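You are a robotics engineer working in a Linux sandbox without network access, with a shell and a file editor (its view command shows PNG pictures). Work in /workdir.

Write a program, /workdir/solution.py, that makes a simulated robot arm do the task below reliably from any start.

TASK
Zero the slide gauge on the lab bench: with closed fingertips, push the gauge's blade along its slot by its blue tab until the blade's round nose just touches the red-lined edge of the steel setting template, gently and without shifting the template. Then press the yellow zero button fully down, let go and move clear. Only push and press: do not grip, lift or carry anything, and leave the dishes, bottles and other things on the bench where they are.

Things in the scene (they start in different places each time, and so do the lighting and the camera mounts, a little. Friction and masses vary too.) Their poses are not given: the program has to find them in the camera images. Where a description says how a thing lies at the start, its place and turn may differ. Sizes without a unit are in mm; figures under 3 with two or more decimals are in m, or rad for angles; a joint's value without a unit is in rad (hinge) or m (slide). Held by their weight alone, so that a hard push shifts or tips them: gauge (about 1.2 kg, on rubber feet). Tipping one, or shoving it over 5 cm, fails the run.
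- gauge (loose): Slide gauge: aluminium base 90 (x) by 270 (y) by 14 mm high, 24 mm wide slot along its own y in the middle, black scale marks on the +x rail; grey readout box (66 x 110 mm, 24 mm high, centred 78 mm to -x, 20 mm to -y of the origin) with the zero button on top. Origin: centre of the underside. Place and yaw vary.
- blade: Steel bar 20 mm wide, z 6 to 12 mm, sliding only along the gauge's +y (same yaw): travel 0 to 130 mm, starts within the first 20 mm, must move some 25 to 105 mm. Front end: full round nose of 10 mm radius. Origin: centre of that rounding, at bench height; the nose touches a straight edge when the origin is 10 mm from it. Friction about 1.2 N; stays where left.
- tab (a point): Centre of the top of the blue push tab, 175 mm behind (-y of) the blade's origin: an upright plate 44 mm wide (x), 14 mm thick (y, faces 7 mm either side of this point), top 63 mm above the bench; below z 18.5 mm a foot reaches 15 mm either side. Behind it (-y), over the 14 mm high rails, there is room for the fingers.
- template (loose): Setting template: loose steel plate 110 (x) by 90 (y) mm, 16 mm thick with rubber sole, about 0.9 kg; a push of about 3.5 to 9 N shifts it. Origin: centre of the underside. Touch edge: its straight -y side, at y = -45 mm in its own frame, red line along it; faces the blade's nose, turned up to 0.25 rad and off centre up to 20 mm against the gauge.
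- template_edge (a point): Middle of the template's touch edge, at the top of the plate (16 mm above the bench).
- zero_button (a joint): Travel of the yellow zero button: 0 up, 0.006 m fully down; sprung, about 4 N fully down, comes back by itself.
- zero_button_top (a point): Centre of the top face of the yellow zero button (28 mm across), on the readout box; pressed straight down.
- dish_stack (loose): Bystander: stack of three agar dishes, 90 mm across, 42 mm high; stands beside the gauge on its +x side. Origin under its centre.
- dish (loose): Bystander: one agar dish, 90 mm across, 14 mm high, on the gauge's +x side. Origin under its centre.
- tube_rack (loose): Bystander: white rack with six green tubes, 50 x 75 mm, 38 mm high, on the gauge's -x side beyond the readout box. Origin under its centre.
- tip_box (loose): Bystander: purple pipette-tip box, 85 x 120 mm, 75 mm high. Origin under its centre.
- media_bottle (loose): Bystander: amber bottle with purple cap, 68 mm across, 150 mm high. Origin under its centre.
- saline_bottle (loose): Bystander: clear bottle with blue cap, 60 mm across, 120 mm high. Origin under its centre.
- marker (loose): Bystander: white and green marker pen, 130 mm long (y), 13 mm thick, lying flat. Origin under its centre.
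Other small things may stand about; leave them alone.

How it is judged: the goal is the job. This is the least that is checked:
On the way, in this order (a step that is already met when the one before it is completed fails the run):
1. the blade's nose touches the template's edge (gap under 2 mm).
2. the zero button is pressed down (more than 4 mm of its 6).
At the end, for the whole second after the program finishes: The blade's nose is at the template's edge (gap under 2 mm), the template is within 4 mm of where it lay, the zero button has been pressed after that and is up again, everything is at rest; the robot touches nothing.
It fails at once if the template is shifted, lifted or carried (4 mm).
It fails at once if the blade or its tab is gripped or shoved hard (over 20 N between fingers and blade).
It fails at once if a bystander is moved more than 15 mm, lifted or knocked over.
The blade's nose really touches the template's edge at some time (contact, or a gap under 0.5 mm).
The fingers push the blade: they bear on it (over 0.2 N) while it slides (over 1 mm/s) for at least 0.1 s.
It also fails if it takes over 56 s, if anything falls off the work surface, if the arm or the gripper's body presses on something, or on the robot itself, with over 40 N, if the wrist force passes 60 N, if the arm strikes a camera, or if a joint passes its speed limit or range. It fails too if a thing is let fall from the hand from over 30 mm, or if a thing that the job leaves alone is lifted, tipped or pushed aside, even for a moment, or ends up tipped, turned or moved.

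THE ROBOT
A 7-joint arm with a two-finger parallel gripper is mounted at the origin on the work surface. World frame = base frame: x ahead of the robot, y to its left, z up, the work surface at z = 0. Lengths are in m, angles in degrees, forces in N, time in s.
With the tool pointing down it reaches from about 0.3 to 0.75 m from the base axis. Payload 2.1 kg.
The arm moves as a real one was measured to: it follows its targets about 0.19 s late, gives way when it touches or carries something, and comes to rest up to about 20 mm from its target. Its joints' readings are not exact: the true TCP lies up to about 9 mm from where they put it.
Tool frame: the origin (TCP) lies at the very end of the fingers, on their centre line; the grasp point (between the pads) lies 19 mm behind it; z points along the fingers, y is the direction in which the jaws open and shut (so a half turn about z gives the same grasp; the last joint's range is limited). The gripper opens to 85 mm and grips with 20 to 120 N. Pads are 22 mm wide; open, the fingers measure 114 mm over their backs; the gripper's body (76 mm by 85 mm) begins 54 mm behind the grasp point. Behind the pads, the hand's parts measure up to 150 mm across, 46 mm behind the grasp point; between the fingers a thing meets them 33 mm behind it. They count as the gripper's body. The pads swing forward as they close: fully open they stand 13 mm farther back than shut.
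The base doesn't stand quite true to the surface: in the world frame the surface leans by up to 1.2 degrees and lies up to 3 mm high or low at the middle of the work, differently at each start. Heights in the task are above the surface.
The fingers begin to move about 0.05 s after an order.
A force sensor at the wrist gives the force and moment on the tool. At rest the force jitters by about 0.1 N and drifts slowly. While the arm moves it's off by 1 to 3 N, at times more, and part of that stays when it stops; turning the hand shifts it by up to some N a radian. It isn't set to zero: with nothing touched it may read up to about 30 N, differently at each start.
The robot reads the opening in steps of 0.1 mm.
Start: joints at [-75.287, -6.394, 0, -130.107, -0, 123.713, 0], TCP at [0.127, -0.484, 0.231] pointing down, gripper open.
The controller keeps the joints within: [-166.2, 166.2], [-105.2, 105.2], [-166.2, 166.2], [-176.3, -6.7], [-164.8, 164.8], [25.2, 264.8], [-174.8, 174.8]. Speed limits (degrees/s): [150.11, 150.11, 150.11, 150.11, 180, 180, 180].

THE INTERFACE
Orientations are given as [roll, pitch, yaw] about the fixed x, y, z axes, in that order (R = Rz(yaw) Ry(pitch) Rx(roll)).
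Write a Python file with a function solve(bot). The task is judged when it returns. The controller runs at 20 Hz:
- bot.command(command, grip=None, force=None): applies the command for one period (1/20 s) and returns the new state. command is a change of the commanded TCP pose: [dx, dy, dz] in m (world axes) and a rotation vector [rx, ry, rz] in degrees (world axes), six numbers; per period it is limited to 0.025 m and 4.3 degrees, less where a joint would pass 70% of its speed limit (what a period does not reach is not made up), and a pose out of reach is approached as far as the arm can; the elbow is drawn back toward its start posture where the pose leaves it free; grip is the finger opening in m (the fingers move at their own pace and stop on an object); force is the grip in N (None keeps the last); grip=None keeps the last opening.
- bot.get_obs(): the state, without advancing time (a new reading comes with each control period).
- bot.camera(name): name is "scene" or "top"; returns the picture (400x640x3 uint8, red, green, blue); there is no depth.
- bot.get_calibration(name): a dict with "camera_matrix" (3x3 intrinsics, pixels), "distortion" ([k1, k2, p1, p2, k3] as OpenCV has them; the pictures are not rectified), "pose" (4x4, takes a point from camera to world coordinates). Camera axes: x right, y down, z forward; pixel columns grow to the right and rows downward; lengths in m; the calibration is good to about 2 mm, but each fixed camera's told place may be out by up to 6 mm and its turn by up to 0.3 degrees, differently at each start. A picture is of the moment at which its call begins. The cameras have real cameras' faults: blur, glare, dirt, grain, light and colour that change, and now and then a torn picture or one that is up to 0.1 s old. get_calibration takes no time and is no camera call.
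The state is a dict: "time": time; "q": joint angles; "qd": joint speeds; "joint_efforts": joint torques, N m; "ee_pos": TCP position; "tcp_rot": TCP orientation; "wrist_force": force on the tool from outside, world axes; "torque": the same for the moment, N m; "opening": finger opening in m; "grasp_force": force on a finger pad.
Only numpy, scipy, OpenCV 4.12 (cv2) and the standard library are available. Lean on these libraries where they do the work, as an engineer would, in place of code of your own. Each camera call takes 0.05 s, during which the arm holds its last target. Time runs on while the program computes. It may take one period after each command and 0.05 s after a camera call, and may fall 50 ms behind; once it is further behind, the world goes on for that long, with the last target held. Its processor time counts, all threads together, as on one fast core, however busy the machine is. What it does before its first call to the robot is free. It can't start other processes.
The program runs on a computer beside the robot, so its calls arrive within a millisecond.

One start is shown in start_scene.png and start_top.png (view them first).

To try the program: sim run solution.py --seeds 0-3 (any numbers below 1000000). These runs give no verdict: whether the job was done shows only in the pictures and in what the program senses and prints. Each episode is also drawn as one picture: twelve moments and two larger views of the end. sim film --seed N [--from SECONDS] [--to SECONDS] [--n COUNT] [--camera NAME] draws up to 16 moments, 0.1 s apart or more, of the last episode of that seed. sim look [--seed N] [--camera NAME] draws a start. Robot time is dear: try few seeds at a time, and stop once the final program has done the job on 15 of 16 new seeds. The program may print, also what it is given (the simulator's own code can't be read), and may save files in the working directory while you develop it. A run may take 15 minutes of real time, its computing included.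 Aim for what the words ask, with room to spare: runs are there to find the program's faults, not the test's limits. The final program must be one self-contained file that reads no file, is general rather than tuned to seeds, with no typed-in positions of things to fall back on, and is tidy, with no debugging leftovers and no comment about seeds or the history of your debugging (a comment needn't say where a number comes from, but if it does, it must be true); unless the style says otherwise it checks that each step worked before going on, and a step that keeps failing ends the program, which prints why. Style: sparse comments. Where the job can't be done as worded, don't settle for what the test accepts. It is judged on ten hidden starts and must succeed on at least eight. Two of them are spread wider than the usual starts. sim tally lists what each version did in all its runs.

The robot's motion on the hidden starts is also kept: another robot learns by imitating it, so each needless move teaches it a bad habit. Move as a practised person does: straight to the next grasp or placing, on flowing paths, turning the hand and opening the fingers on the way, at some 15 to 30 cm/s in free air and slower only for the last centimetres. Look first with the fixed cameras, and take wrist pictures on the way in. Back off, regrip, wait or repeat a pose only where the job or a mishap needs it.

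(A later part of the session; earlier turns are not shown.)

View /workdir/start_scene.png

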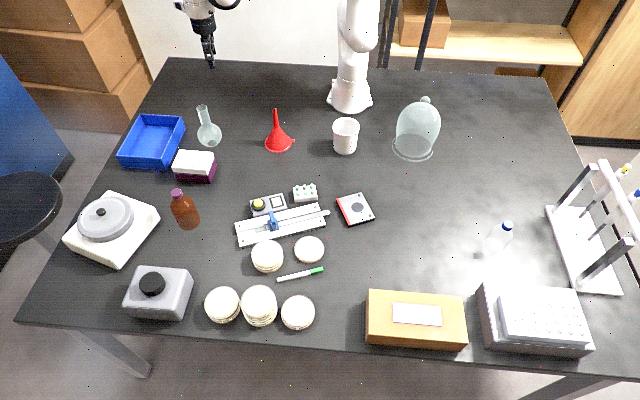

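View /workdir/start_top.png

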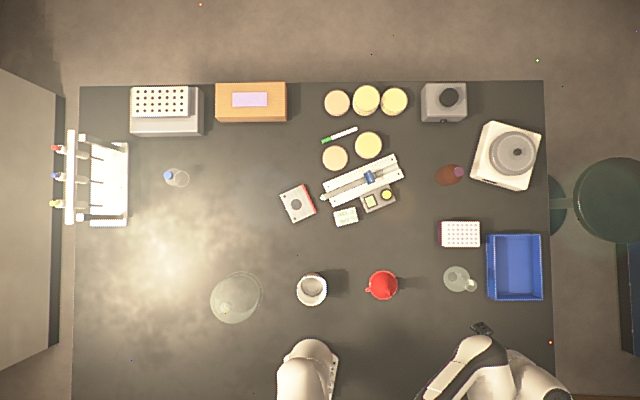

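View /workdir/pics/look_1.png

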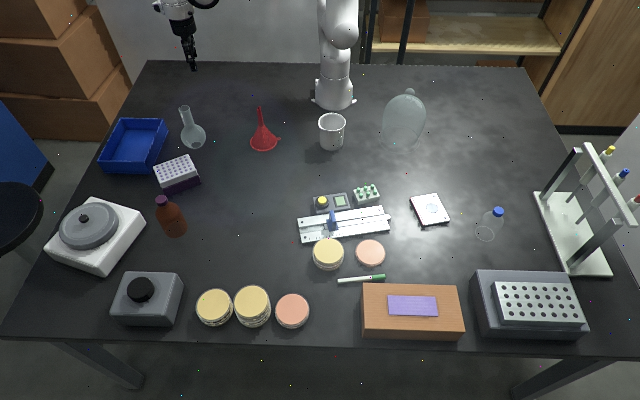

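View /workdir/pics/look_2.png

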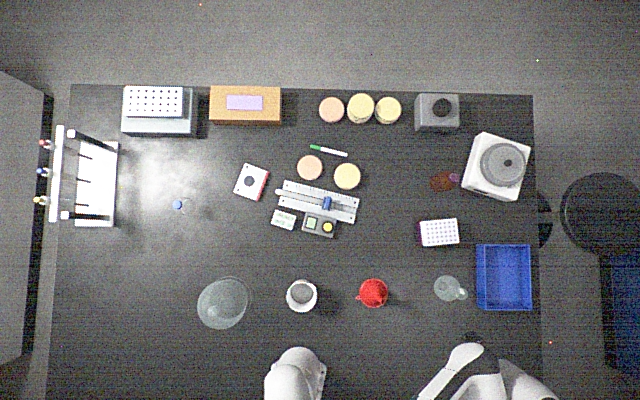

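```bash
cd /workdir; mkdir -p data; cat > grab.py <<'E'
import numpy as np, pickle, os, time
def solve(bot):
    d={'obs':bot.get_obs(),'cal':{c:bot.get_calibration(c) for c in('scene','top')},'scene':[],'top':[]}
    for i in range(4):
        for c in('scene','top'): d[c].append(bot.camera(c))
    n=len([f for f in os.listdir('data') if f.startswith('g')])
    name='data/g_%d.pkl'%int(abs(d['cal']['top']['pose'][0][3])*1e9%1e6)
    pickle.dump(d,open(name,'wb'))
    print(name)
    np.set_printoptions(precision=4,suppress=True)
    if n<1: print(d['obs'],d['cal'])
E
time sim run grab.py --seeds 0-11; ls data pics
```

```text
seed 0: ran (1.7 s)
  peaks (forces smoothed over 0.04 s; joint_speed as a share of its limit): {'wrist_N': 0.06, 'joint_speed': 0.0}
  printed:
    data/g_80448.pkl
seed 1: ran (1.7 s)
  peaks (forces smoothed over 0.04 s; joint_speed as a share of its limit): {'wrist_N': 0.06, 'joint_speed': 0.0}
  printed:
    data/g_180903.pkl
seed 2: ran (1.7 s)
  peaks (forces smoothed over 0.04 s; joint_speed as a share of its limit): {'wrist_N': 0.07, 'joint_speed': 0.0}
  printed:
    data/g_89374.pkl
    {'time': 0.0, 'q': array([ -75.2848,   -6.0153,    0.001 , -130.0685,   -0.0015,  123.7199,
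              0.0003]), 'qd': array([ 0.0658,  0.0299,  0.0757, -0.116 ,  0.0465,  0.0391,  0.03  ]), 'joint_efforts': array([ -0.1911, -27.4946,  -0.322 ,  23.4863,   0.6693,   2.5755,
            -0.0675]), 'ee_pos': array([ 0.1269, -0.4833,  0.2283]), 'tcp_rot': array([179.9986,   0.3333, -75.2832]), 'wrist_force': array([-0.2526, -2.3126, -9.2349]), 'torque': array([ 0.0423, -0.135 ,  0.0304]), 'grasp_force': 0.0, 'opening': 0.08537600000000001} {'scene': {'camera_matrix': array([[381.6389,   0.    , 319.5   ],
           [  0.    , 381.6389, 199.5   ],
           [  0.    ,   0.    ,   1.    ]]), 'distortion': array([0., 0., 0., 0., 0.]), 'pose': array([[-0.076 ,  0.7937, -0.6036,  1.2955],
           [ 0.9971,  0.061 , -0.0453, -0.0071],
           [ 0.0009, -0.6053, -0.796 ,  0.9964],
           [ 0.    ,  0.    ,  0.    ,  1.    ]])}, 'top': {'camera_matrix': array([[361.8417,   0.    , 319.4333],
           [  0.    , 361.3667, 198.2333],
           [  0.    ,   0.    ,   1.    ]]), 'distortion': array([-0.0513,  0.063 , -0.0003,  0.0013, -0.0217]), 'pose': array([[ 0.0145, -0.9953,  0.0956,  0.4661],
           [-0.9998, -0.0155, -0.0099, -0.0495],
           [ 0.0113, -0.0955, -0.9954,  1.2736],
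           [ 0.    ,  0.    ,  0.    ,  1.    ]])}}
seed 3: ran (1.7 s)
  peaks (forces smoothed over 0.04 s; joint_speed as a share of its limit): {'wrist_N': 0.07, 'joint_speed': 0.0}
  printed:
    data/g_329364.pkl
seed 4: ran (1.7 s)
  peaks (forces smoothed over 0.04 s; joint_speed as a share of its limit): {'wrist_N': 0.05, 'joint_speed': 0.0}
  printed:
    data/g_182319.pkl
seed 5: ran (1.7 s)
  peaks (forces smoothed over 0.04 s; joint_speed as a share of its limit): {'wrist_N': 0.05, 'joint_speed': 0.0}
  printed:
    data/g_561552.pkl
seed 6: ran (1.7 s)
  peaks (forces smoothed over 0.04 s; joint_speed as a share of its limit): {'wrist_N': 0.06, 'joint_speed': 0.0}
  printed:
    data/g_284329.pkl
seed 7: ran (1.7 s)
  peaks (forces smoothed over 0.04 s; joint_speed as a share of its limit): {'wrist_N': 0.06, 'joint_speed': 0.0}
  printed:
    data/g_197374.pkl
seed 8: ran (1.7 s)
  peaks (forces smoothed over 0.04 s; joint_speed as a share of its limit): {'wrist_N': 0.04, 'joint_speed': 0.0}
  printed:
    data/g_901120.pkl
seed 9: ran (1.7 s)
  peaks (forces smoothed over 0.04 s; joint_speed as a share of its limit): {'wrist_N': 0.07, 'joint_speed': 0.0}
  printed:
    data/g_640661.pkl
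seed 10: ran (1.7 s)
  peaks (forces smoothed over 0.04 s; joint_speed as a share of its limit): {'wrist_N': 0.05, 'joint_speed': 0.0}
  printed:
    data/g_364140.pkl
seed 11: ran (1.7 s)
  peaks (forces smoothed over 0.04 s; joint_speed as a share of its limit): {'wrist_N': 0.08, 'joint_speed': 0.0}
  printed:
    data/g_175438.pkl
12 run
data:
g_175438.pkl
g_180903.pkl
g_182319.pkl
g_197374.pkl
g_284329.pkl
g_329364.pkl
g_364140.pkl
g_561552.pkl
g_640661.pkl
g_80448.pkl
g_89374.pkl
g_901120.pkl

pics:
look_1.png
look_2.png

real	0m56.230s
user	0m0.087s
sys	0m0.021s
```

```bash
cd /workdir/data; i=0; for f in 80448 180903 89374 329364 182319 561552 284329 197374 901120 640661 364140 175438; do mv g_$f.pkl s$i.pkl; i=$((i+1)); done; cd ..
cat > ortho.py <<'E'
import numpy as np,cv2,pickle,sys
def proj(cal,P):
    T=np.linalg.inv(cal['pose']);r,_=cv2.Rodrigues(T[:3,:3])
    return cv2.projectPoints(P.reshape(-1,3).astype(float),r,T[:3,3],cal['camera_matrix'],cal['distortion'])[0].reshape(P.shape[:-1]+(2,))
def ortho(img,cal,z=0.014,res=.001):
    X,Y=np.meshgrid(np.arange(.75,.35,-res),np.arange(.3,-.35,-res),indexing='ij')
    uv=proj(cal,np.dstack([X,Y,0*X+z])).astype(np.float32)
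    return cv2.remap(img,uv,None,cv2.INTER_CUBIC)
if __name__=='__main__':
  for k in range(3):
    rows=[]
    for s in range(4*k,4*k+4):
        d=pickle.load(open(f'data/s{s}.pkl','rb'))
        rows.append(np.hstack([ortho(np.mean(d[c][:1],0).astype(np.uint8),d['cal'][c]) for c in('top','scene')]))
        print(s,d['cal']['top']['pose'][:3,3].round(3),d['cal']['scene']['pose'][:3,3].round(3),d['cal']['scene']['distortion'])
    cv2.imwrite(f'o{k}.png',np.vstack(rows)[...,::-1])
E
python3 ortho.py
```

View /workdir/o0.png

View /workdir/o1.png

View /workdir/o2.png

```text
0 [ 0.477 -0.073  1.251] [ 1.28  -0.011  1.011] [0. 0. 0. 0. 0.]
1 [ 0.48  -0.047  1.271] [ 1.298 -0.02   0.958] [0. 0. 0. 0. 0.]
2 [ 0.466 -0.049  1.274] [ 1.296 -0.007  0.996] [0. 0. 0. 0. 0.]
3 [ 0.458 -0.056  1.271] [ 1.278 -0.014  1.007] [0. 0. 0. 0. 0.]
4 [ 0.475 -0.057  1.277] [1.307 0.02  0.989] [0. 0. 0. 0. 0.]
5 [ 0.47  -0.059  1.259] [ 1.286 -0.029  0.993] [0. 0. 0. 0. 0.]
6 [ 0.514 -0.067  1.266] [ 1.296 -0.009  0.993] [0. 0. 0. 0. 0.]
7 [ 0.444 -0.079  1.253] [ 1.265 -0.032  0.977] [0. 0. 0. 0. 0.]
8 [ 0.5   -0.038  1.265] [1.32e+00 1.00e-03 9.63e-01] [0. 0. 0. 0. 0.]
9 [ 0.487 -0.04   1.274] [1.3   0.015 0.97 ] [0. 0. 0. 0. 0.]
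10 [ 0.513 -0.068  1.282] [ 1.296 -0.002  0.984] [0. 0. 0. 0. 0.]
11 [ 0.456 -0.049  1.276] [1.267 0.024 0.995] [0. 0. 0. 0. 0.]
```

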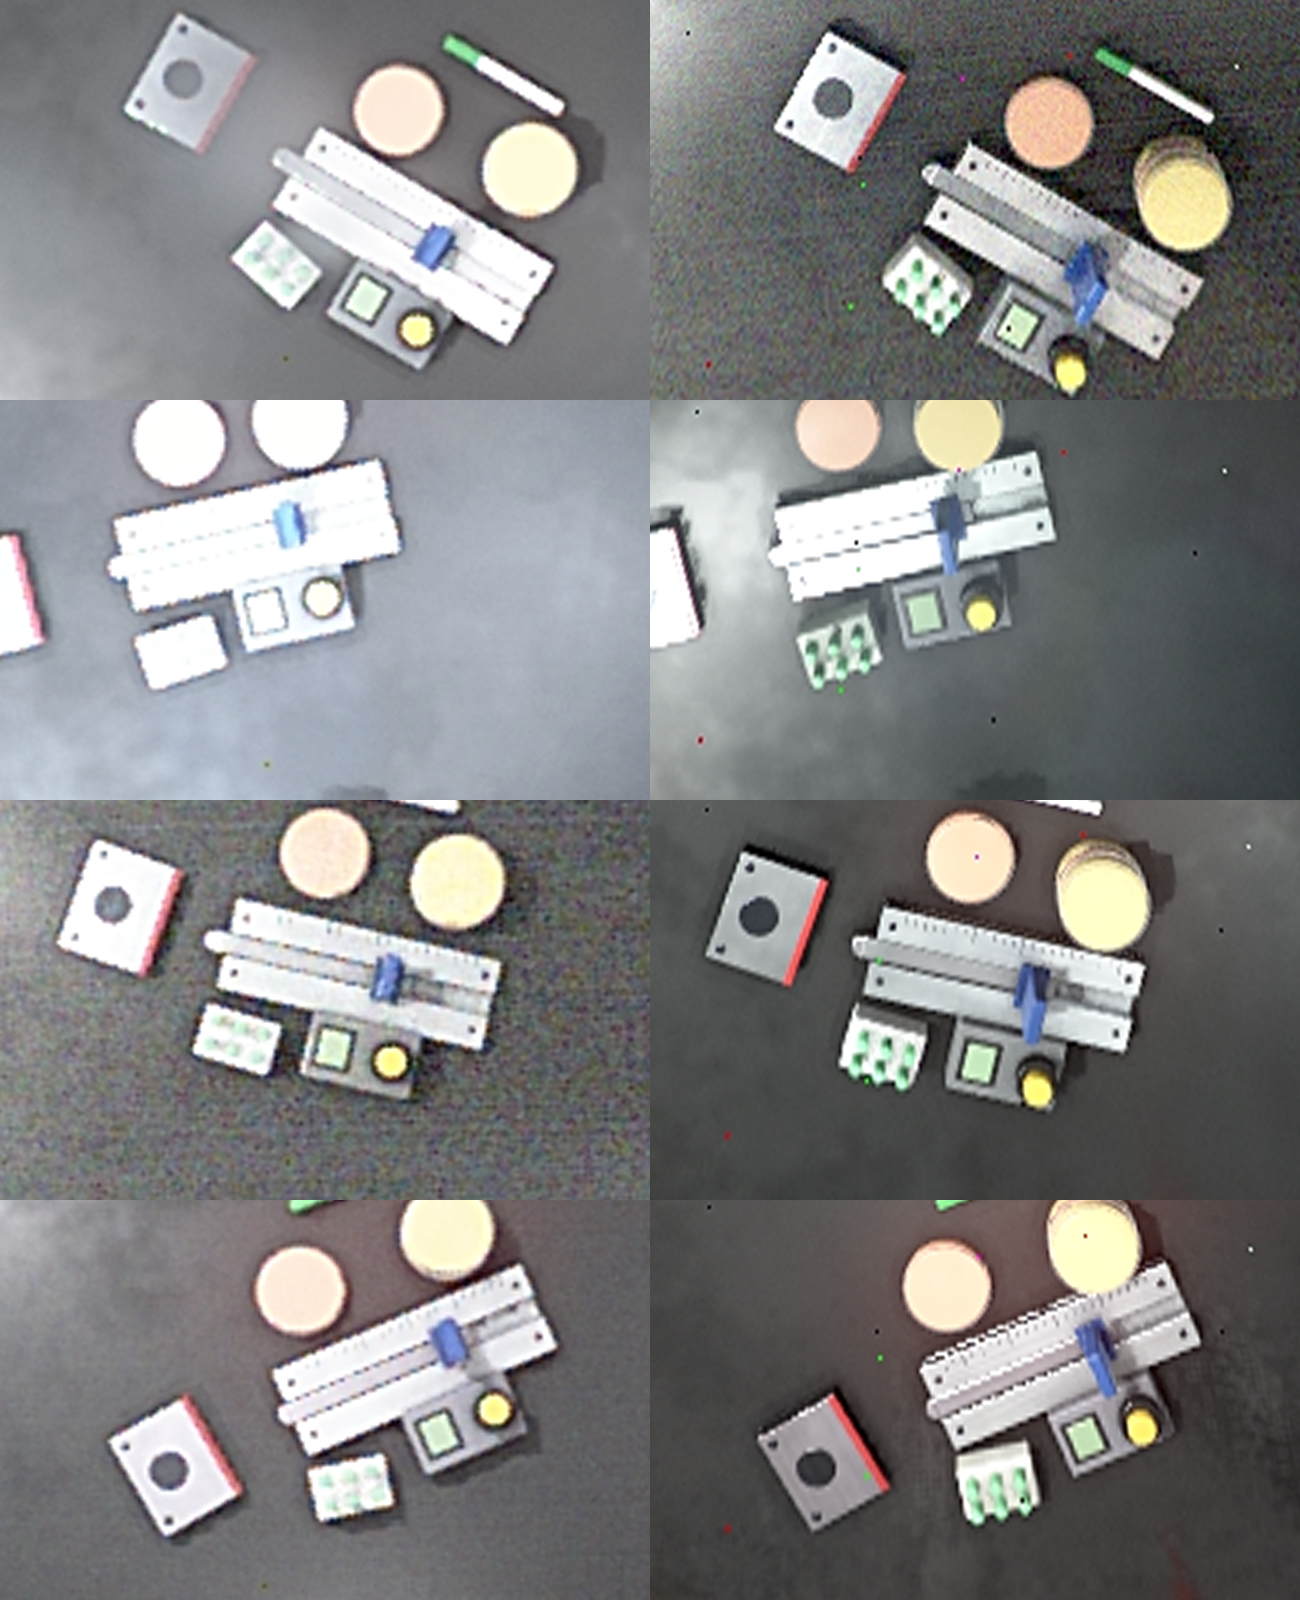

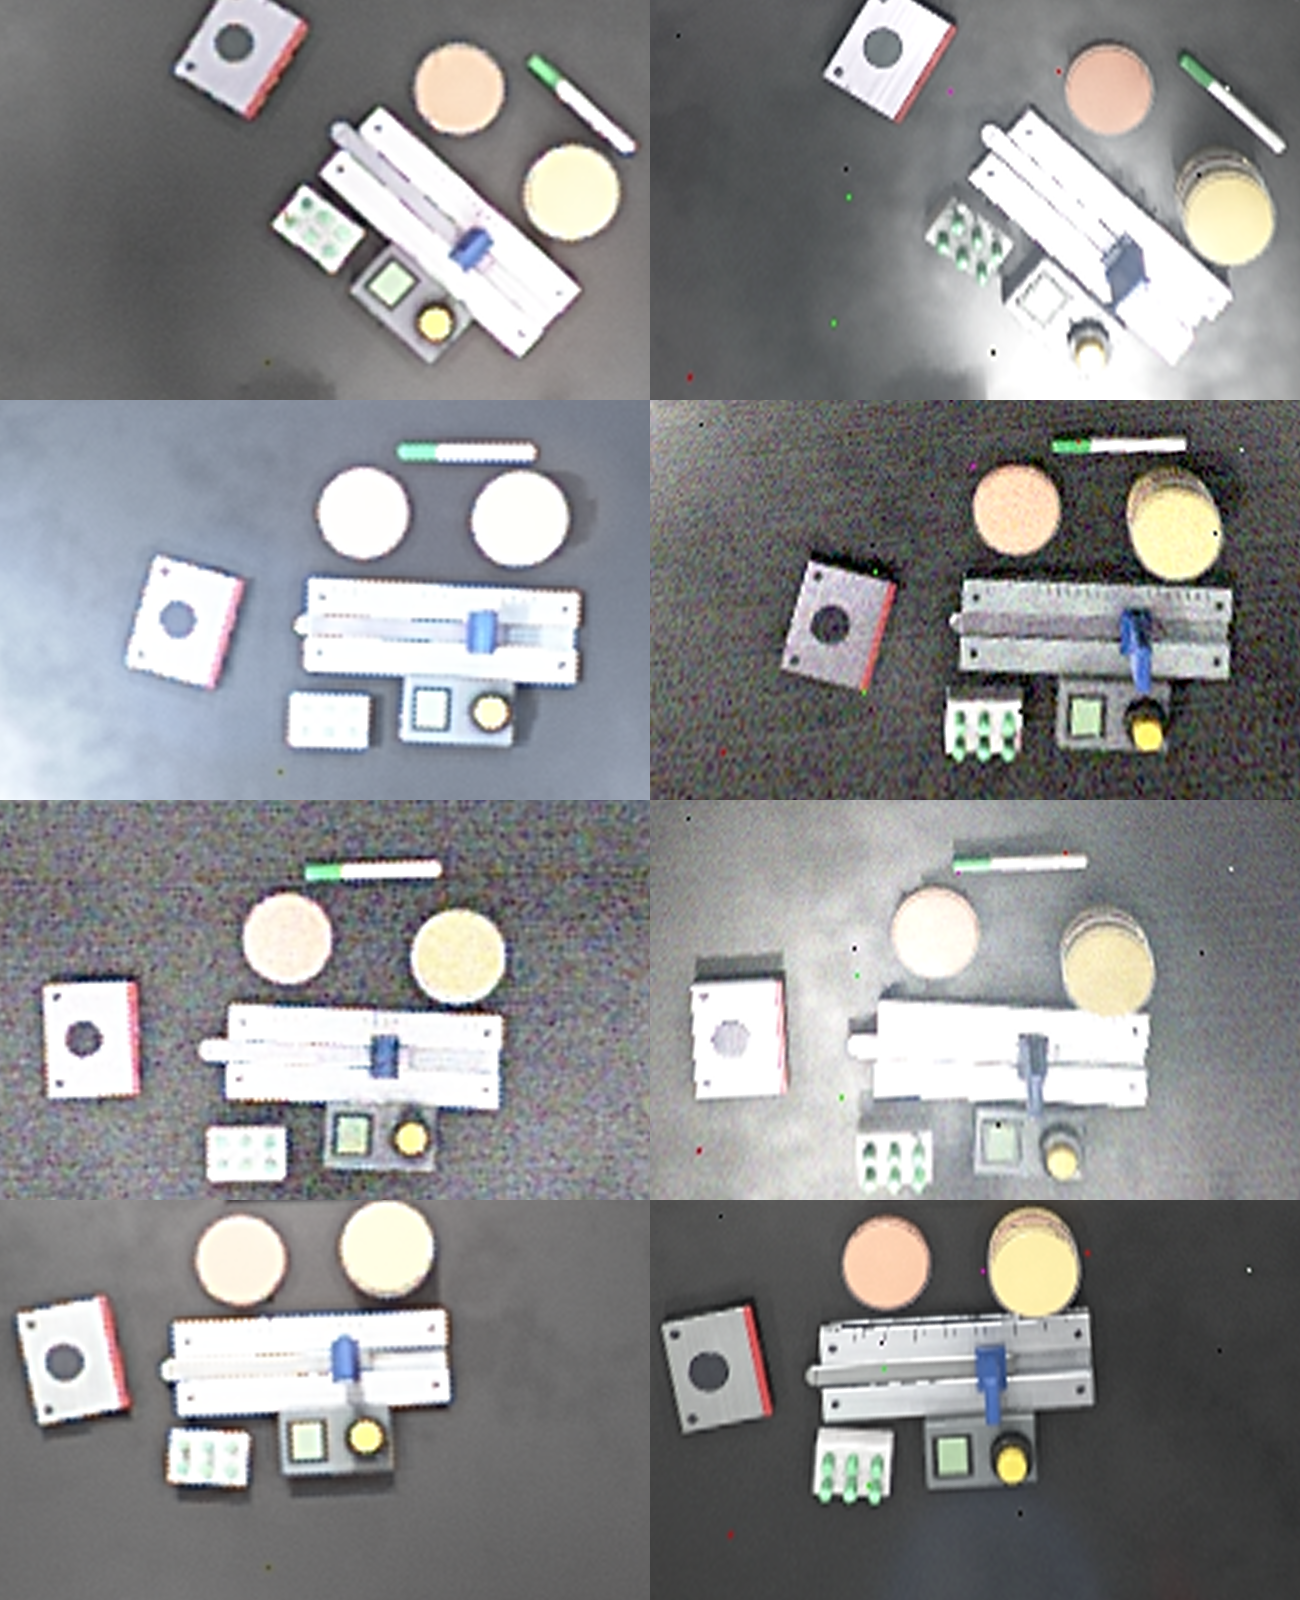

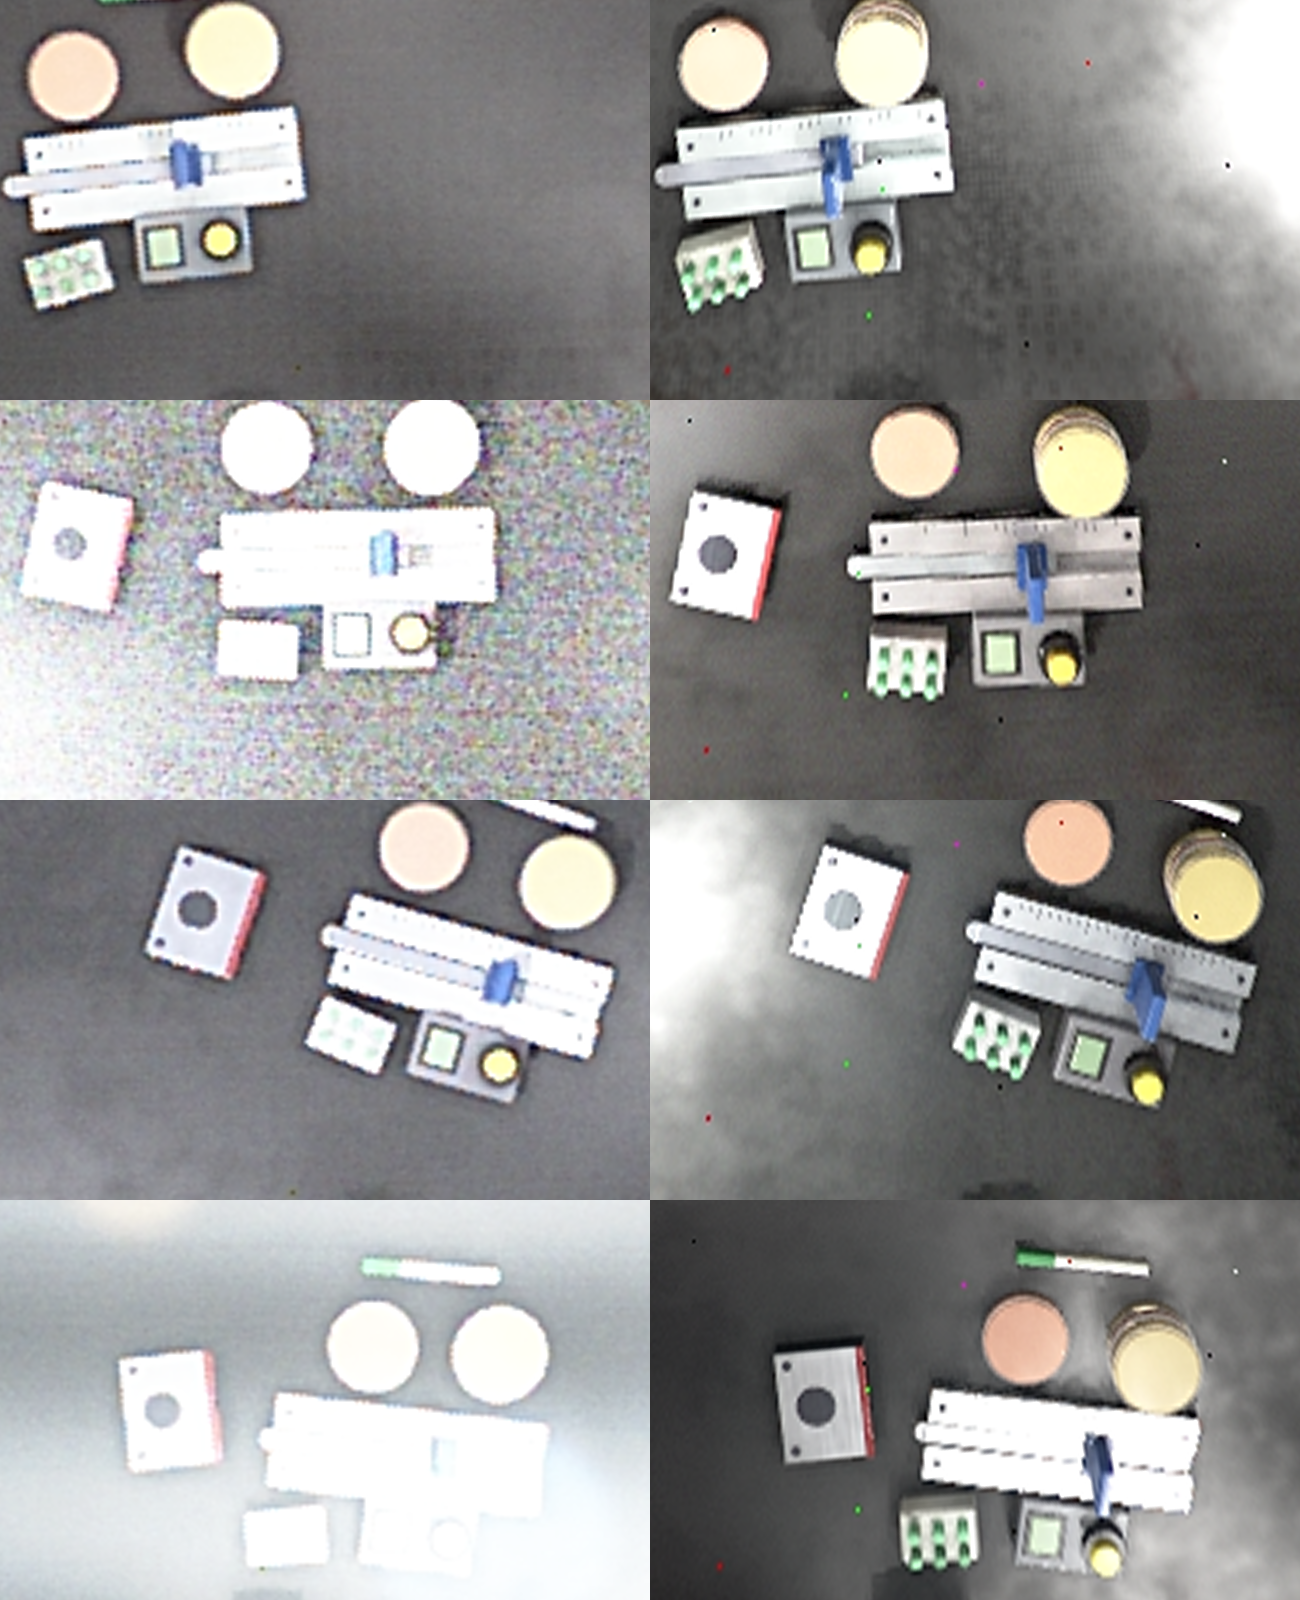

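```bash
cd /workdir; cat > vis.py <<'E'
import cv2
import numpy as np
from scipy.optimize import minimize

cv2.setNumThreads(1)


def segment(a, b, z, sign=1.0, step=0.005):
    """Edge samples (x, y, z, nx, ny, sign); sign 1: brighter on the left of a->b, 0: either side."""
    a, b = np.array(a, float), np.array(b, float)
    length = np.linalg.norm(b - a)
    n = max(2, round(length / step))
    xy = a + np.outer((np.arange(n) + 0.5) / n, b - a)
    d = (b - a) / length
    return np.c_[xy, np.tile([z, -d[1], d[0], sign], (n, 1))]


def outline(x0, x1, y0, y1, z, sign=1.0):
    c = [(x0, y0), (x1, y0), (x1, y1), (x0, y1)]
    return np.vstack([segment(c[i], c[(i + 1) % 4], z, sign) for i in range(4)])


def arc(centre, r, z, sign=1.0, span=(0, 360), step=0.004):
    a0, a1 = np.radians(span)
    n = round(r * (a1 - a0) / step)
    a = a0 + (a1 - a0) * (np.arange(n) + 0.5) / n
    u = np.c_[np.cos(a), np.sin(a)]
    return np.c_[centre + r * u, np.full(n, z), -u, np.full(n, sign)]

GAUGE = np.vstack([
    segment((.045, -.135), (.045, .135), .014),
    segment((.045, .135), (.014, .135), .014), segment((-.014, .135), (-.045, .135), .014),
    segment((-.045, .135), (-.045, .037), .014), segment((-.045, -.077), (-.045, -.135), .014),
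    segment((-.045, -.135), (-.014, -.135), .014), segment((.014, -.135), (.045, -.135), .014),
    segment((-.047, .035), (-.111, .035), .024), segment((-.111, .035), (-.111, -.075), .024),
    segment((-.111, -.075), (-.047, -.075), .024)])


def place(model, poses):
    poses = np.atleast_2d(poses)
    c, s = np.cos(poses[:, 2:3]), np.sin(poses[:, 2:3])
    x, y, z = model[:, 0], model[:, 1], model[:, 2]
    return np.stack([poses[:, 0:1] + c * x - s * y, poses[:, 1:2] + s * x + c * y, z + 0 * c], -1)

class View:
    def __init__(self, cal):
        self.K, self.dist = cal["camera_matrix"], cal["distortion"]
        self.R, self.origin = cal["pose"][:3, :3], cal["pose"][:3, 3]

    def project(self, pts):
        p = (pts - self.origin) @ self.R
        x, y = p[..., 0] / p[..., 2], p[..., 1] / p[..., 2]
        k1, k2, p1, p2, k3 = self.dist
        r2 = x * x + y * y
        g = 1 + r2 * (k1 + r2 * (k2 + r2 * k3))
        u = x * g + 2 * p1 * x * y + p2 * (r2 + 2 * x * x)
        v = y * g + p1 * (r2 + 2 * y * y) + 2 * p2 * x * y
        return np.stack([self.K[0, 0] * u + self.K[0, 2], self.K[1, 1] * v + self.K[1, 2]], -1).astype(np.float32)

    def sample(self, img, pts):
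        return cv2.remap(img, self.project(pts), None, cv2.INTER_CUBIC, borderMode=cv2.BORDER_REPLICATE)
E
cat > t1.py <<'E'
from vis import *
import pickle,time
RES=.005
X,Y=np.meshgrid(np.arange(.2,.9,RES),np.arange(-.55,.55,RES),indexing='ij')
yaws=np.radians(np.arange(-180,180,5))
def kern(yaw):
    k=np.zeros((2,63,63),np.float32);p=place(GAUGE,[0,0,yaw])[0];n=place(GAUGE[:,3:],[0,0,yaw])[0]
    i=np.round(p[:,:2]/RES).astype(int)+31
    for a in(0,1): np.add.at(k[a],(i[:,0],i[:,1]),n[:,a])
    return k/len(p)
KS=[kern(y) for y in yaws]
def score(v,g,model,poses):
    off=np.c_[model[:,3:5]*.002,np.zeros(len(model))]
    r=v.sample(g,place(model[:,:3]+off,poses))-v.sample(g,place(model[:,:3]-off,poses))
    r=r*model[:,5]
    return (np.sign(r)*np.sqrt(np.abs(r)+4)-2*np.sign(r)).mean(1)
out={}
for s in range(12):
    d=pickle.load(open(f'data/s{s}.pkl','rb'));t=time.process_time()
    for c in('top','scene'):
        v=View(d['cal'][c]);img=np.median(d[c][:3],0).astype(np.float32);g=cv2.GaussianBlur(img.mean(2),(0,0),.7)
        o=cv2.GaussianBlur(v.sample(g,np.dstack([X,Y,0*X+.016])),(0,0),.8)
        gx,gy=np.gradient(o);m=np.hypot(gx,gy)+4;gx/=m;gy/=m
        S=np.array([cv2.filter2D(gx,-1,k[0])+cv2.filter2D(gy,-1,k[1]) for k in KS])
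        a,i,j=np.unravel_index(S.argmax(),S.shape);p=np.array([X[i,j],Y[i,j],yaws[a]])
        S2=S.copy();S2[:,max(i-8,0):i+8,max(j-8,0):j+8]=0
        r=minimize(lambda q:-score(v,g,GAUGE,p+q*[.003,.003,.03])[0],np.zeros(3),method='Nelder-Mead',options=dict(initial_simplex=np.vstack([np.zeros(3),np.eye(3)]),xatol=.02,fatol=1))
        p=p+r.x*[.003,.003,.03];out[s,c]=p
        print(s,c,p.round(4),S.max().round(2),S2.max().round(2),round(-r.fun,1),round(time.process_time()-t,2))
pickle.dump(out,open('poses.pkl','wb'))
rows=[]
for z in(.014,.024,.04):
  row=[]
  for c in('top','scene'):
    acc=0
    for s in range(12):
        d=pickle.load(open(f'data/s{s}.pkl','rb'));v=View(d['cal'][c]);img=np.mean(d[c],0).astype(np.float32)
        A,B=np.meshgrid(np.arange(.06,-.14,-.0005),np.arange(.18,-.16,-.0005),indexing='ij')
        P=place(np.c_[A.ravel(),B.ravel(),0*A.ravel()+z],out[s,c]).reshape(A.shape+(3,))
        acc=acc+v.sample(img,P)/12
    row.append(acc)
  rows.append(np.hstack(row))
cv2.imwrite('z.png',np.vstack(rows)[...,::-1])
E
python3 t1.py
```

View /workdir/z.png

```text
0 top [ 0.5148 -0.113  -0.536 ] 0.88 0.52 6.6 0.77
0 scene [ 0.4989 -0.1132 -0.5292] 0.83 0.5 6.8 1.53
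1 top [0.6153 0.0436 0.225 ] 0.85 0.6 6.2 0.74
1 scene [0.6251 0.0352 0.2251] 0.69 0.64 5.7 1.5
2 top [ 0.576  -0.059  -0.2341] 0.88 0.53 7.2 0.72
2 scene [ 0.5713 -0.0528 -0.224 ] 0.85 0.46 6.7 1.43
3 top [ 0.591  -0.1138  0.4091] 0.87 0.51 7.3 0.71
3 scene [ 0.5945 -0.1104  0.4144] 0.68 0.51 5.6 1.43
4 top [ 0.5193 -0.1494 -0.7359] 0.84 0.56 6.8 0.7
4 scene [ 0.8008  0.5386 -3.1356] 0.66 0.56 3.1 1.39
5 top [ 0.5195 -0.1409 -0.0533] 0.86 0.56 6.5 0.68
5 scene [ 0.5215 -0.1449 -0.0373] 0.8 0.55 6.5 1.39
6 top [ 0.494  -0.0632 -0.0409] 0.83 0.59 6.5 0.72
6 scene [ 0.4968 -0.0618 -0.0475] 0.64 0.54 3.9 1.41
7 top [ 0.5879 -0.0115  0.0546] 0.84 0.56 6.7 0.69
7 scene [ 0.5822 -0.006   0.0584] 0.67 0.62 5.7 1.39
8 top [0.5817 0.1356 0.119 ] 0.86 0.56 7.5 0.71
8 scene [0.5904 0.1351 0.1132] 0.83 0.58 7.3 1.42
9 top [ 0.5934 -0.0571  0.019 ] 0.86 0.46 5.5 0.73
9 scene [ 0.5851 -0.0558  0.0194] 0.75 0.48 6.7 1.43
10 top [ 0.5747 -0.1702 -0.2844] 0.88 0.6 7.1 0.7
10 scene [ 0.5783 -0.1647 -0.2797] 0.82 0.49 6.6 1.38
11 top [ 0.4962 -0.1061 -0.1119] 0.66 0.43 3.0 0.69
11 scene [ 0.501  -0.11   -0.1169] 0.72 0.49 5.8 1.39
[ WARN:0@24.317] global loadsave.cpp:1063 imwrite_ Unsupported depth image for selected encoder is fallbacked to CV_8U.
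```

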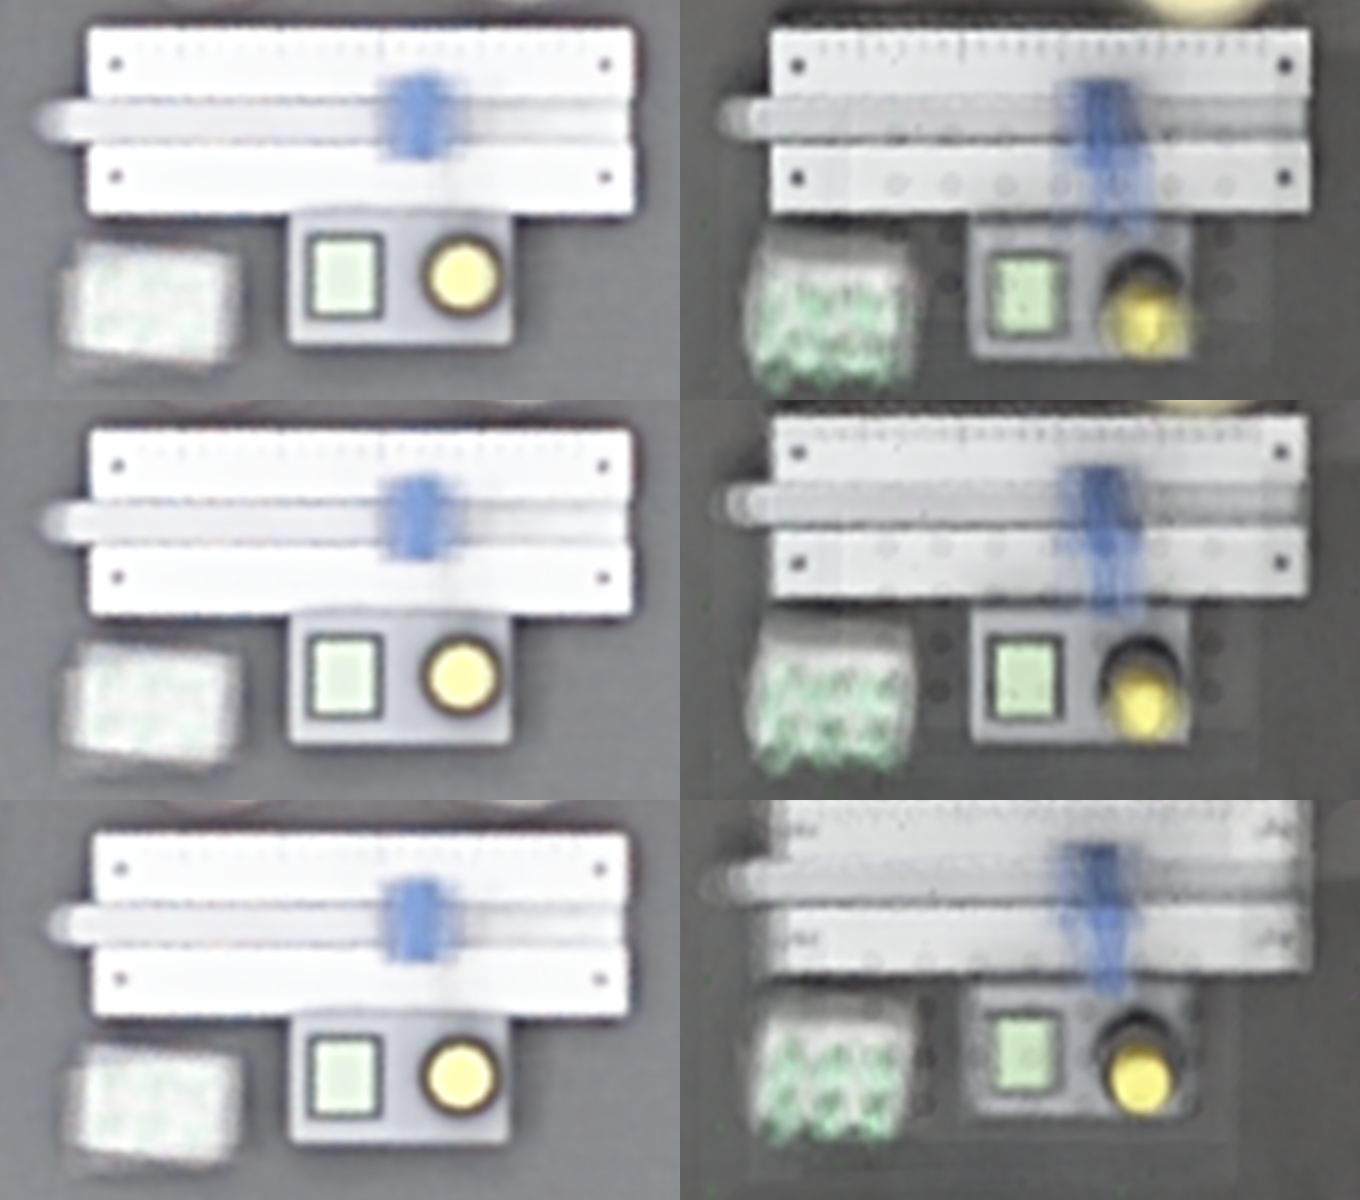

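```bash
cd /workdir; cat > vis.py <<'E'
import cv2
import numpy as np
from scipy import fft, ndimage
from scipy.optimize import minimize
from scipy.spatial.transform import Rotation

cv2.setNumThreads(1)

CAMERAS = ("top", "scene")
BUTTON = np.array([-0.078, -0.051, 0.041])  # gauge frame, measured in the pictures
NOSE_RADIUS, TAB_BEHIND, TAB_HALF, TAB_TOP = 0.010, 0.175, 0.007, 0.063
EDGE_Y = -0.045


class Failure(Exception):
    pass


# ---------------------------------------------------------------- models
# An edge model has rows (x, y, z, nx, ny); the normal points to the brighter side.

def segment(a, b, z, step=0.004):
    a, b = np.array(a), np.array(b)
    length = np.linalg.norm(b - a)
    n = max(2, round(length / step))
    d = (b - a) / length
    return np.c_[a + np.outer((np.arange(n) + 0.5) / n, b - a), np.tile([z, -d[1], d[0]], (n, 1))]


def polyline(corners, z):
    return np.vstack([segment(a, b, z) for a, b in zip(corners, corners[1:])])


def rectangle(x, y, half_x, half_y, z):
    return polyline([(x + i * half_x, y + j * half_y) for i, j in ((-1, -1), (1, -1), (1, 1), (-1, 1), (-1, -1))], z)


def arc(x, y, radius, z, span=(0, 360), step=0.004):
    n = round(radius * np.radians(span[1] - span[0]) / step)
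    a = np.radians(span[0] + (span[1] - span[0]) * (np.arange(n) + 0.5) / n)
    u = np.c_[np.cos(a), np.sin(a)]
    return np.c_[(x, y) + radius * u, np.full(n, z), -u]


def dark(model):
    return model * [1, 1, 1, -1, -1]


GAUGE = np.vstack([
    polyline([(0.014, -0.135), (0.045, -0.135), (0.045, 0.135), (0.014, 0.135)], 0.014),
    polyline([(-0.014, 0.135), (-0.045, 0.135), (-0.045, 0.037)], 0.014),
    polyline([(-0.045, -0.077), (-0.045, -0.135), (-0.014, -0.135)], 0.014),
    polyline([(-0.047, 0.035), (-0.111, 0.035), (-0.111, -0.075), (-0.047, -0.075)], 0.024),
    rectangle(-0.078, 0.008, 0.017, 0.014, 0.025),
    dark(rectangle(-0.078, 0.008, 0.022, 0.019, 0.025)),
    arc(*BUTTON[:2], 0.014, BUTTON[2]),
])
TEMPLATE = np.vstack([rectangle(0, 0, 0.055, 0.045, 0.016), dark(arc(0, 0, 0.018, 0.016, step=0.002))])
NOSE = arc(0, 0, NOSE_RADIUS, 0.012, (20, 160), 0.002)


def place(points, poses):
    """Points (n, 3+) under planar poses (m, 3: x, y, yaw) -> (m, n, 3)."""
    poses = np.atleast_2d(poses)
    c, s = np.cos(poses[:, 2:]), np.sin(poses[:, 2:])
    x, y, z = np.atleast_2d(points).T[:3]
    return np.stack([poses[:, :1] + c * x - s * y, poses[:, 1:2] + s * x + c * y, z + 0 * c], -1)


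def compose(pose, local):
    local = np.atleast_2d(local)
    return place(local, pose)[0] + [0, 0, pose[2]]


def grid(*axes):
    return np.stack(np.meshgrid(*axes, indexing="ij"), -1).reshape(-1, len(axes))


# ---------------------------------------------------------------- vision

class View:
    """One fixed camera, with the gauge's pose as that camera sees it."""

    def __init__(self, calibration):
        self.K, self.distortion = calibration["camera_matrix"], calibration["distortion"]
        self.R, self.origin = calibration["pose"][:3, :3], calibration["pose"][:3, 3]
        self.colour = self.grey = self.gauge = None

    def load(self, frames):
        a, b, c = frames
        self.colour = np.maximum(np.minimum(a, b), np.minimum(np.maximum(a, b), c)).astype(np.float32)
        self.grey = cv2.GaussianBlur(cv2.cvtColor(self.colour, cv2.COLOR_RGB2GRAY), (0, 0), 0.6)

    def project(self, points):
        p = ((points - self.origin) @ self.R).astype(np.float32)
        x, y = p[..., 0] / p[..., 2], p[..., 1] / p[..., 2]
        k1, k2, p1, p2, k3 = map(float, self.distortion)
        r2 = x * x + y * y
        g = 1 + r2 * (k1 + r2 * (k2 + r2 * k3))
        u = x * g + 2 * p1 * x * y + p2 * (r2 + 2 * x * x)
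        v = y * g + p1 * (r2 + 2 * y * y) + 2 * p2 * x * y
        return np.stack([self.K[0, 0] * u + self.K[0, 2], self.K[1, 1] * v + self.K[1, 2]], -1).astype(np.float32)

    def sample(self, image, points):
        return cv2.remap(image, self.project(points), None, cv2.INTER_CUBIC, borderMode=cv2.BORDER_REPLICATE)

    def edge_score(self, model, poses, reach=0.002):
        side = np.c_[reach * model[:, 3:], np.zeros(len(model))]
        step = (self.sample(self.grey, place(model[:, :3] + side, poses))
                - self.sample(self.grey, place(model[:, :3] - side, poses)))
        return (np.sign(step) * (np.sqrt(np.abs(step) + 4) - 2)).mean(1)

    def refine(self, model, pose):
        scale = np.array([0.003, 0.003, 0.03])
        fit = minimize(lambda q: -self.edge_score(model, pose + q * scale)[0], np.zeros(3), method="Nelder-Mead",
                       options=dict(initial_simplex=np.vstack([np.zeros(3), np.eye(3)]), xatol=0.03, fatol=1))
        return pose + fit.x * scale, -fit.fun

    def tab_score(self, blade_ys):
        """Correlation of the picture's blueness with the tab's silhouette, for each blade position."""
        boxes = (grid([-0.022, 0.022], [-TAB_HALF, TAB_HALF], [0.0185, TAB_TOP]),
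                 grid([-0.012, 0.012], [-0.015, 0.015], [0.012, 0.0185]))
        poses = compose(self.gauge, grid([0], blade_ys - TAB_BEHIND, [0]))
        corners = np.stack([self.project(place(box, poses)) for box in boxes], 1)
        x, y, w, h = cv2.boundingRect(corners.reshape(-1, 2))
        x, y, w, h = max(x - 2, 0), max(y - 2, 0), w + 4, h + 4
        patch = self.colour[y:y + h, x:x + w]
        blue = patch[..., 2] - patch[..., 0]
        blue = np.maximum(blue - np.percentile(blue, 40), 0)
        scores = []
        for pair in corners:
            mask = np.zeros((4 * blue.shape[0], 4 * blue.shape[1]), np.float32)
            for c in pair:
                cv2.fillConvexPoly(mask, cv2.convexHull(np.int32(((c - (x, y)) * 4 + 1.5) * 16)), 1, shift=4)
            mask = cv2.GaussianBlur(cv2.resize(mask, blue.shape[::-1], interpolation=cv2.INTER_AREA), (0, 0), 0.7)
            scores.append(cv2.matchTemplate(blue, mask, cv2.TM_CCOEFF_NORMED)[0, 0])
        return np.array(scores)


class GaugeSearch:
    """Correlates edge directions in a bird's-eye view with the gauge's outline at every place and yaw."""

    CELL = 0.006

    def __init__(self):
        self.xs = 0.15 + self.CELL * np.arange(135)
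        self.ys = -0.6 + self.CELL * np.arange(200)
        self.shape = len(self.xs), len(self.ys)
        self.yaws = np.radians(np.arange(-180, 180, 5))
        self.spectra = []
        for yaw in self.yaws:
            kernel = np.zeros(self.shape, np.complex64)
            cells = np.round(place(GAUGE, [0, 0, yaw])[0] / self.CELL).astype(int)
            np.add.at(kernel, (cells[:, 0], cells[:, 1]), (GAUGE[:, 3] + 1j * GAUGE[:, 4]) * np.exp(1j * yaw))
            self.spectra.append(np.conj(fft.fft2(kernel / len(GAUGE))))

    def scores(self, view):
        plan = view.sample(view.grey, grid(self.xs, self.ys, [0.016]).reshape(*self.shape, 3))
        gx, gy = np.gradient(cv2.GaussianBlur(plan, (0, 0), 0.7))
        spectrum = fft.fft2(((gx + 1j * gy) / (np.hypot(gx, gy) + 4)).astype(np.complex64))
        return np.array([fft.ifft2(spectrum * s).real for s in self.spectra])

    def find(self, views):
        scores = [self.scores(v) for v in views]
        # The cameras' calibrations disagree by a few cells.
        both = sum(np.array([cv2.dilate(layer, np.ones((5, 5), np.uint8)) for layer in s]) for s in scores)
        k, i, j = np.unravel_index(both.argmax(), both.shape)
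        i0, j0 = max(i - 2, 0), max(j - 2, 0)
        poses = []
        for s in scores:
            near = s[k, i0:i + 3, j0:j + 3]
            di, dj = np.unravel_index(near.argmax(), near.shape)
            poses.append(np.array([self.xs[i0 + di], self.ys[j0 + dj], self.yaws[k]]))
        return poses, both.max() / len(views)
E
cat > t2.py <<'E'
from vis import *
import pickle,time
np.set_printoptions(precision=1,suppress=True,linewidth=200)
GS=GaugeSearch();acc=[0,0]
for s in range(12):
    d=pickle.load(open(f'data/s{s}.pkl','rb'));t=time.process_time()
    vs=[View(d['cal'][c]) for c in CAMERAS]
    for v,c in zip(vs,CAMERAS): v.load(d[c][:3])
    ps,q=GS.find(vs);t1=time.process_time()-t
    for v,p in zip(vs,ps): v.gauge,v.q=v.refine(GAUGE,p)
    t2=time.process_time()-t
    L=grid(np.arange(-.036,.037,.006),np.arange(.2,.34,.005),np.arange(-.35,.36,.1))
    sc=sum(v.edge_score(TEMPLATE[::4],compose(v.gauge,L),.004) for v in vs);l=L[sc.argmax()]
    t3=time.process_time()-t
    ys=np.arange(.12,.17,.0005)
    for k,v in enumerate(vs):
        p,qq=v.refine(TEMPLATE,compose(v.gauge,l)[0]);dd=p-v.gauge;c,sn=np.cos(v.gauge[2]),np.sin(v.gauge[2]);loc=np.array([c*dd[0]+sn*dd[1],-sn*dd[0]+c*dd[1],dd[2]])
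        stop=loc[1]+loc[0]*np.tan(loc[2])-.055/np.cos(loc[2])
        ns=v.edge_score(NOSE,compose(v.gauge,grid([0],ys,[0])));ts=v.tab_score(ys)
        print(s,k,v.gauge*1e3,round(q,2),'%.1f'%v.q,'T',loc*1e3,'%.1f stop %.1f nose %.1f (%.1f) tab %.1f (%.2f)'%(qq,stop*1e3,ys[ns.argmax()]*1e3,ns.max(),ys[ts.argmax()]*1e3,ts.max()))
        A=grid(np.arange(.07,-.07,-.00025),np.arange(.07,-.07,-.00025),[.016]);acc[k]=acc[k]+v.sample(v.colour,place(A,p).reshape(560,560,3))/12
    print('  ',np.round([t1,t2,t3,time.process_time()-t],2)*1000)
cv2.imwrite('z.png',np.hstack(acc)[...,::-1].clip(0,255).astype(np.uint8))
E
python3 t2.py
```

View /workdir/z.png

```text
0 0 [ 514.8 -112.5 -535.2] 0.62 6.8 T [ 16.7 270.8  16.7] 3.7 stop 216.1 nose 151.0 (4.9) tab 152.0 (0.96)
0 1 [ 498.3 -113.3 -528.3] 0.62 6.6 T [ 17.8 270.9  16.1] 5.9 stop 216.1 nose 152.5 (8.6) tab 151.5 (0.91)
   [200. 250. 280. 490.]
1 0 [615.5  43.6 224. ] 0.56 6.0 T [ -2.9 282.1  25.8] 4.7 stop 227.0 nose 142.5 (6.5) tab 140.0 (0.91)
1 1 [624.8  35.5 225.7] 0.56 5.6 T [ -2.9 278.5  19.7] 4.5 stop 223.4 nose 139.5 (4.9) tab 141.0 (0.85)
   [120. 190. 230. 410.]
2 0 [ 576.1  -58.9 -233.4] 0.63 7.3 T [   9.8  252.1 -101. ] 6.1 stop 195.8 nose 149.0 (8.2) tab 147.0 (0.93)
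2 1 [ 571.1  -53.1 -222.8] 0.63 6.9 T [   8.5  245.2 -116.8] 5.7 stop 188.8 nose 145.5 (8.3) tab 146.5 (0.90)
   [ 90. 150. 180. 360.]
3 0 [ 590.6 -113.8  410.7] 0.6 7.5 T [ -3.1 264.7 134.3] 5.7 stop 208.8 nose 137.0 (8.2) tab 137.5 (0.95)
3 1 [ 594.6 -110.   415.9] 0.6 6.1 T [ -1.  260.2 124.7] 4.9 stop 204.7 nose 135.5 (7.3) tab 138.5 (0.92)
   [ 60. 110. 140. 310.]
4 0 [ 519.3 -149.3 -737.5] 0.49 6.8 T [ -6.1 285.4 179.5] 4.8 stop 228.4 nose 146.5 (7.6) tab 146.5 (0.95)
4 1 [ 514.6 -150.8 -727.3] 0.49 3.5 T [ -1.7 281.7 185.5] 5.6 stop 225.4 nose 148.0 (7.6) tab 152.0 (0.84)
   [ 60. 110. 130. 290.]
5 0 [ 519.3 -141.8  -52.9] 0.62 6.7 T [  -3.8  260.7 -223.4] 4.9 stop 205.1 nose 137.0 (6.7) tab 136.5 (0.89)
5 1 [ 521.1 -145.3  -37.5] 0.62 6.6 T [  -4.3  258.7 -238.2] 5.2 stop 203.1 nose 136.5 (7.8) tab 136.0 (0.87)
   [ 60. 110. 140. 290.]
6 0 [494.  -63.3 -41.7] 0.57 6.7 T [  5.8 276.8  87.8] 5.7 stop 222.1 nose 155.5 (7.5) tab 154.5 (0.91)
6 1 [496.  -61.7 -47.8] 0.57 3.7 T [  3.8 273.7  97.1] 4.1 stop 218.8 nose 154.5 (4.2) tab 154.5 (0.84)
   [ 60. 100. 130. 280.]
7 0 [587.5 -11.4  52.9] 0.59 6.8 T [ 14.2 242.8 136.1] 5.8 stop 189.2 nose 141.0 (8.2) tab 141.5 (0.94)
7 1 [582.   -5.9  58. ] 0.59 6.0 T [ 14.4 239.3 145.6] 5.0 stop 185.8 nose 140.5 (7.3) tab 140.0 (0.96)
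   [ 70. 110. 140. 300.]
8 0 [581.7 135.9 117.6] 0.65 7.6 T [  -3.3  264.8 -203.1] 5.7 stop 209.3 nose 152.5 (8.5) tab 152.0 (0.96)
8 1 [590.2 135.4 111.1] 0.65 7.2 T [  -4.9  257.6 -189.4] 5.4 stop 202.5 nose 152.0 (7.9) tab 153.0 (0.89)
   [ 70. 110. 140. 300.]
9 0 [593.4 -57.6  19.5] 0.6 5.4 T [  17.3  282.7 -236.7] 3.6 stop 222.0 nose 152.5 (5.4) tab 149.0 (0.91)
9 1 [584.7 -55.9  18.6] 0.6 6.9 T [  18.3  287.2 -234.2] 5.8 stop 226.3 nose 149.5 (9.4) tab 149.5 (0.90)
   [ 70. 110. 140. 290.]
10 0 [ 574.6 -170.2 -283.4] 0.61 7.2 T [-13.9 274.4 -30.5] 5.5 stop 219.8 nose 145.0 (7.9) tab 144.0 (0.94)
10 1 [ 577.7 -165.  -279.6] 0.61 6.5 T [-14.3 273.2 -41.7] 5.0 stop 218.8 nose 145.0 (8.7) tab 145.5 (0.91)
   [ 70. 100. 140. 300.]
11 0 [ 496.4 -106.1 -113.7] 0.44 2.3 T [ 15.6 243.9 223.9] 3.9 stop 191.0 nose 137.5 (5.8) tab 140.5 (0.87)
11 1 [ 500.8 -110.  -120.7] 0.44 5.4 T [ 15.5 248.  223.2] 5.3 stop 195.1 nose 136.5 (8.9) tab 139.5 (0.88)
   [ 70. 110. 140. 320.]
```

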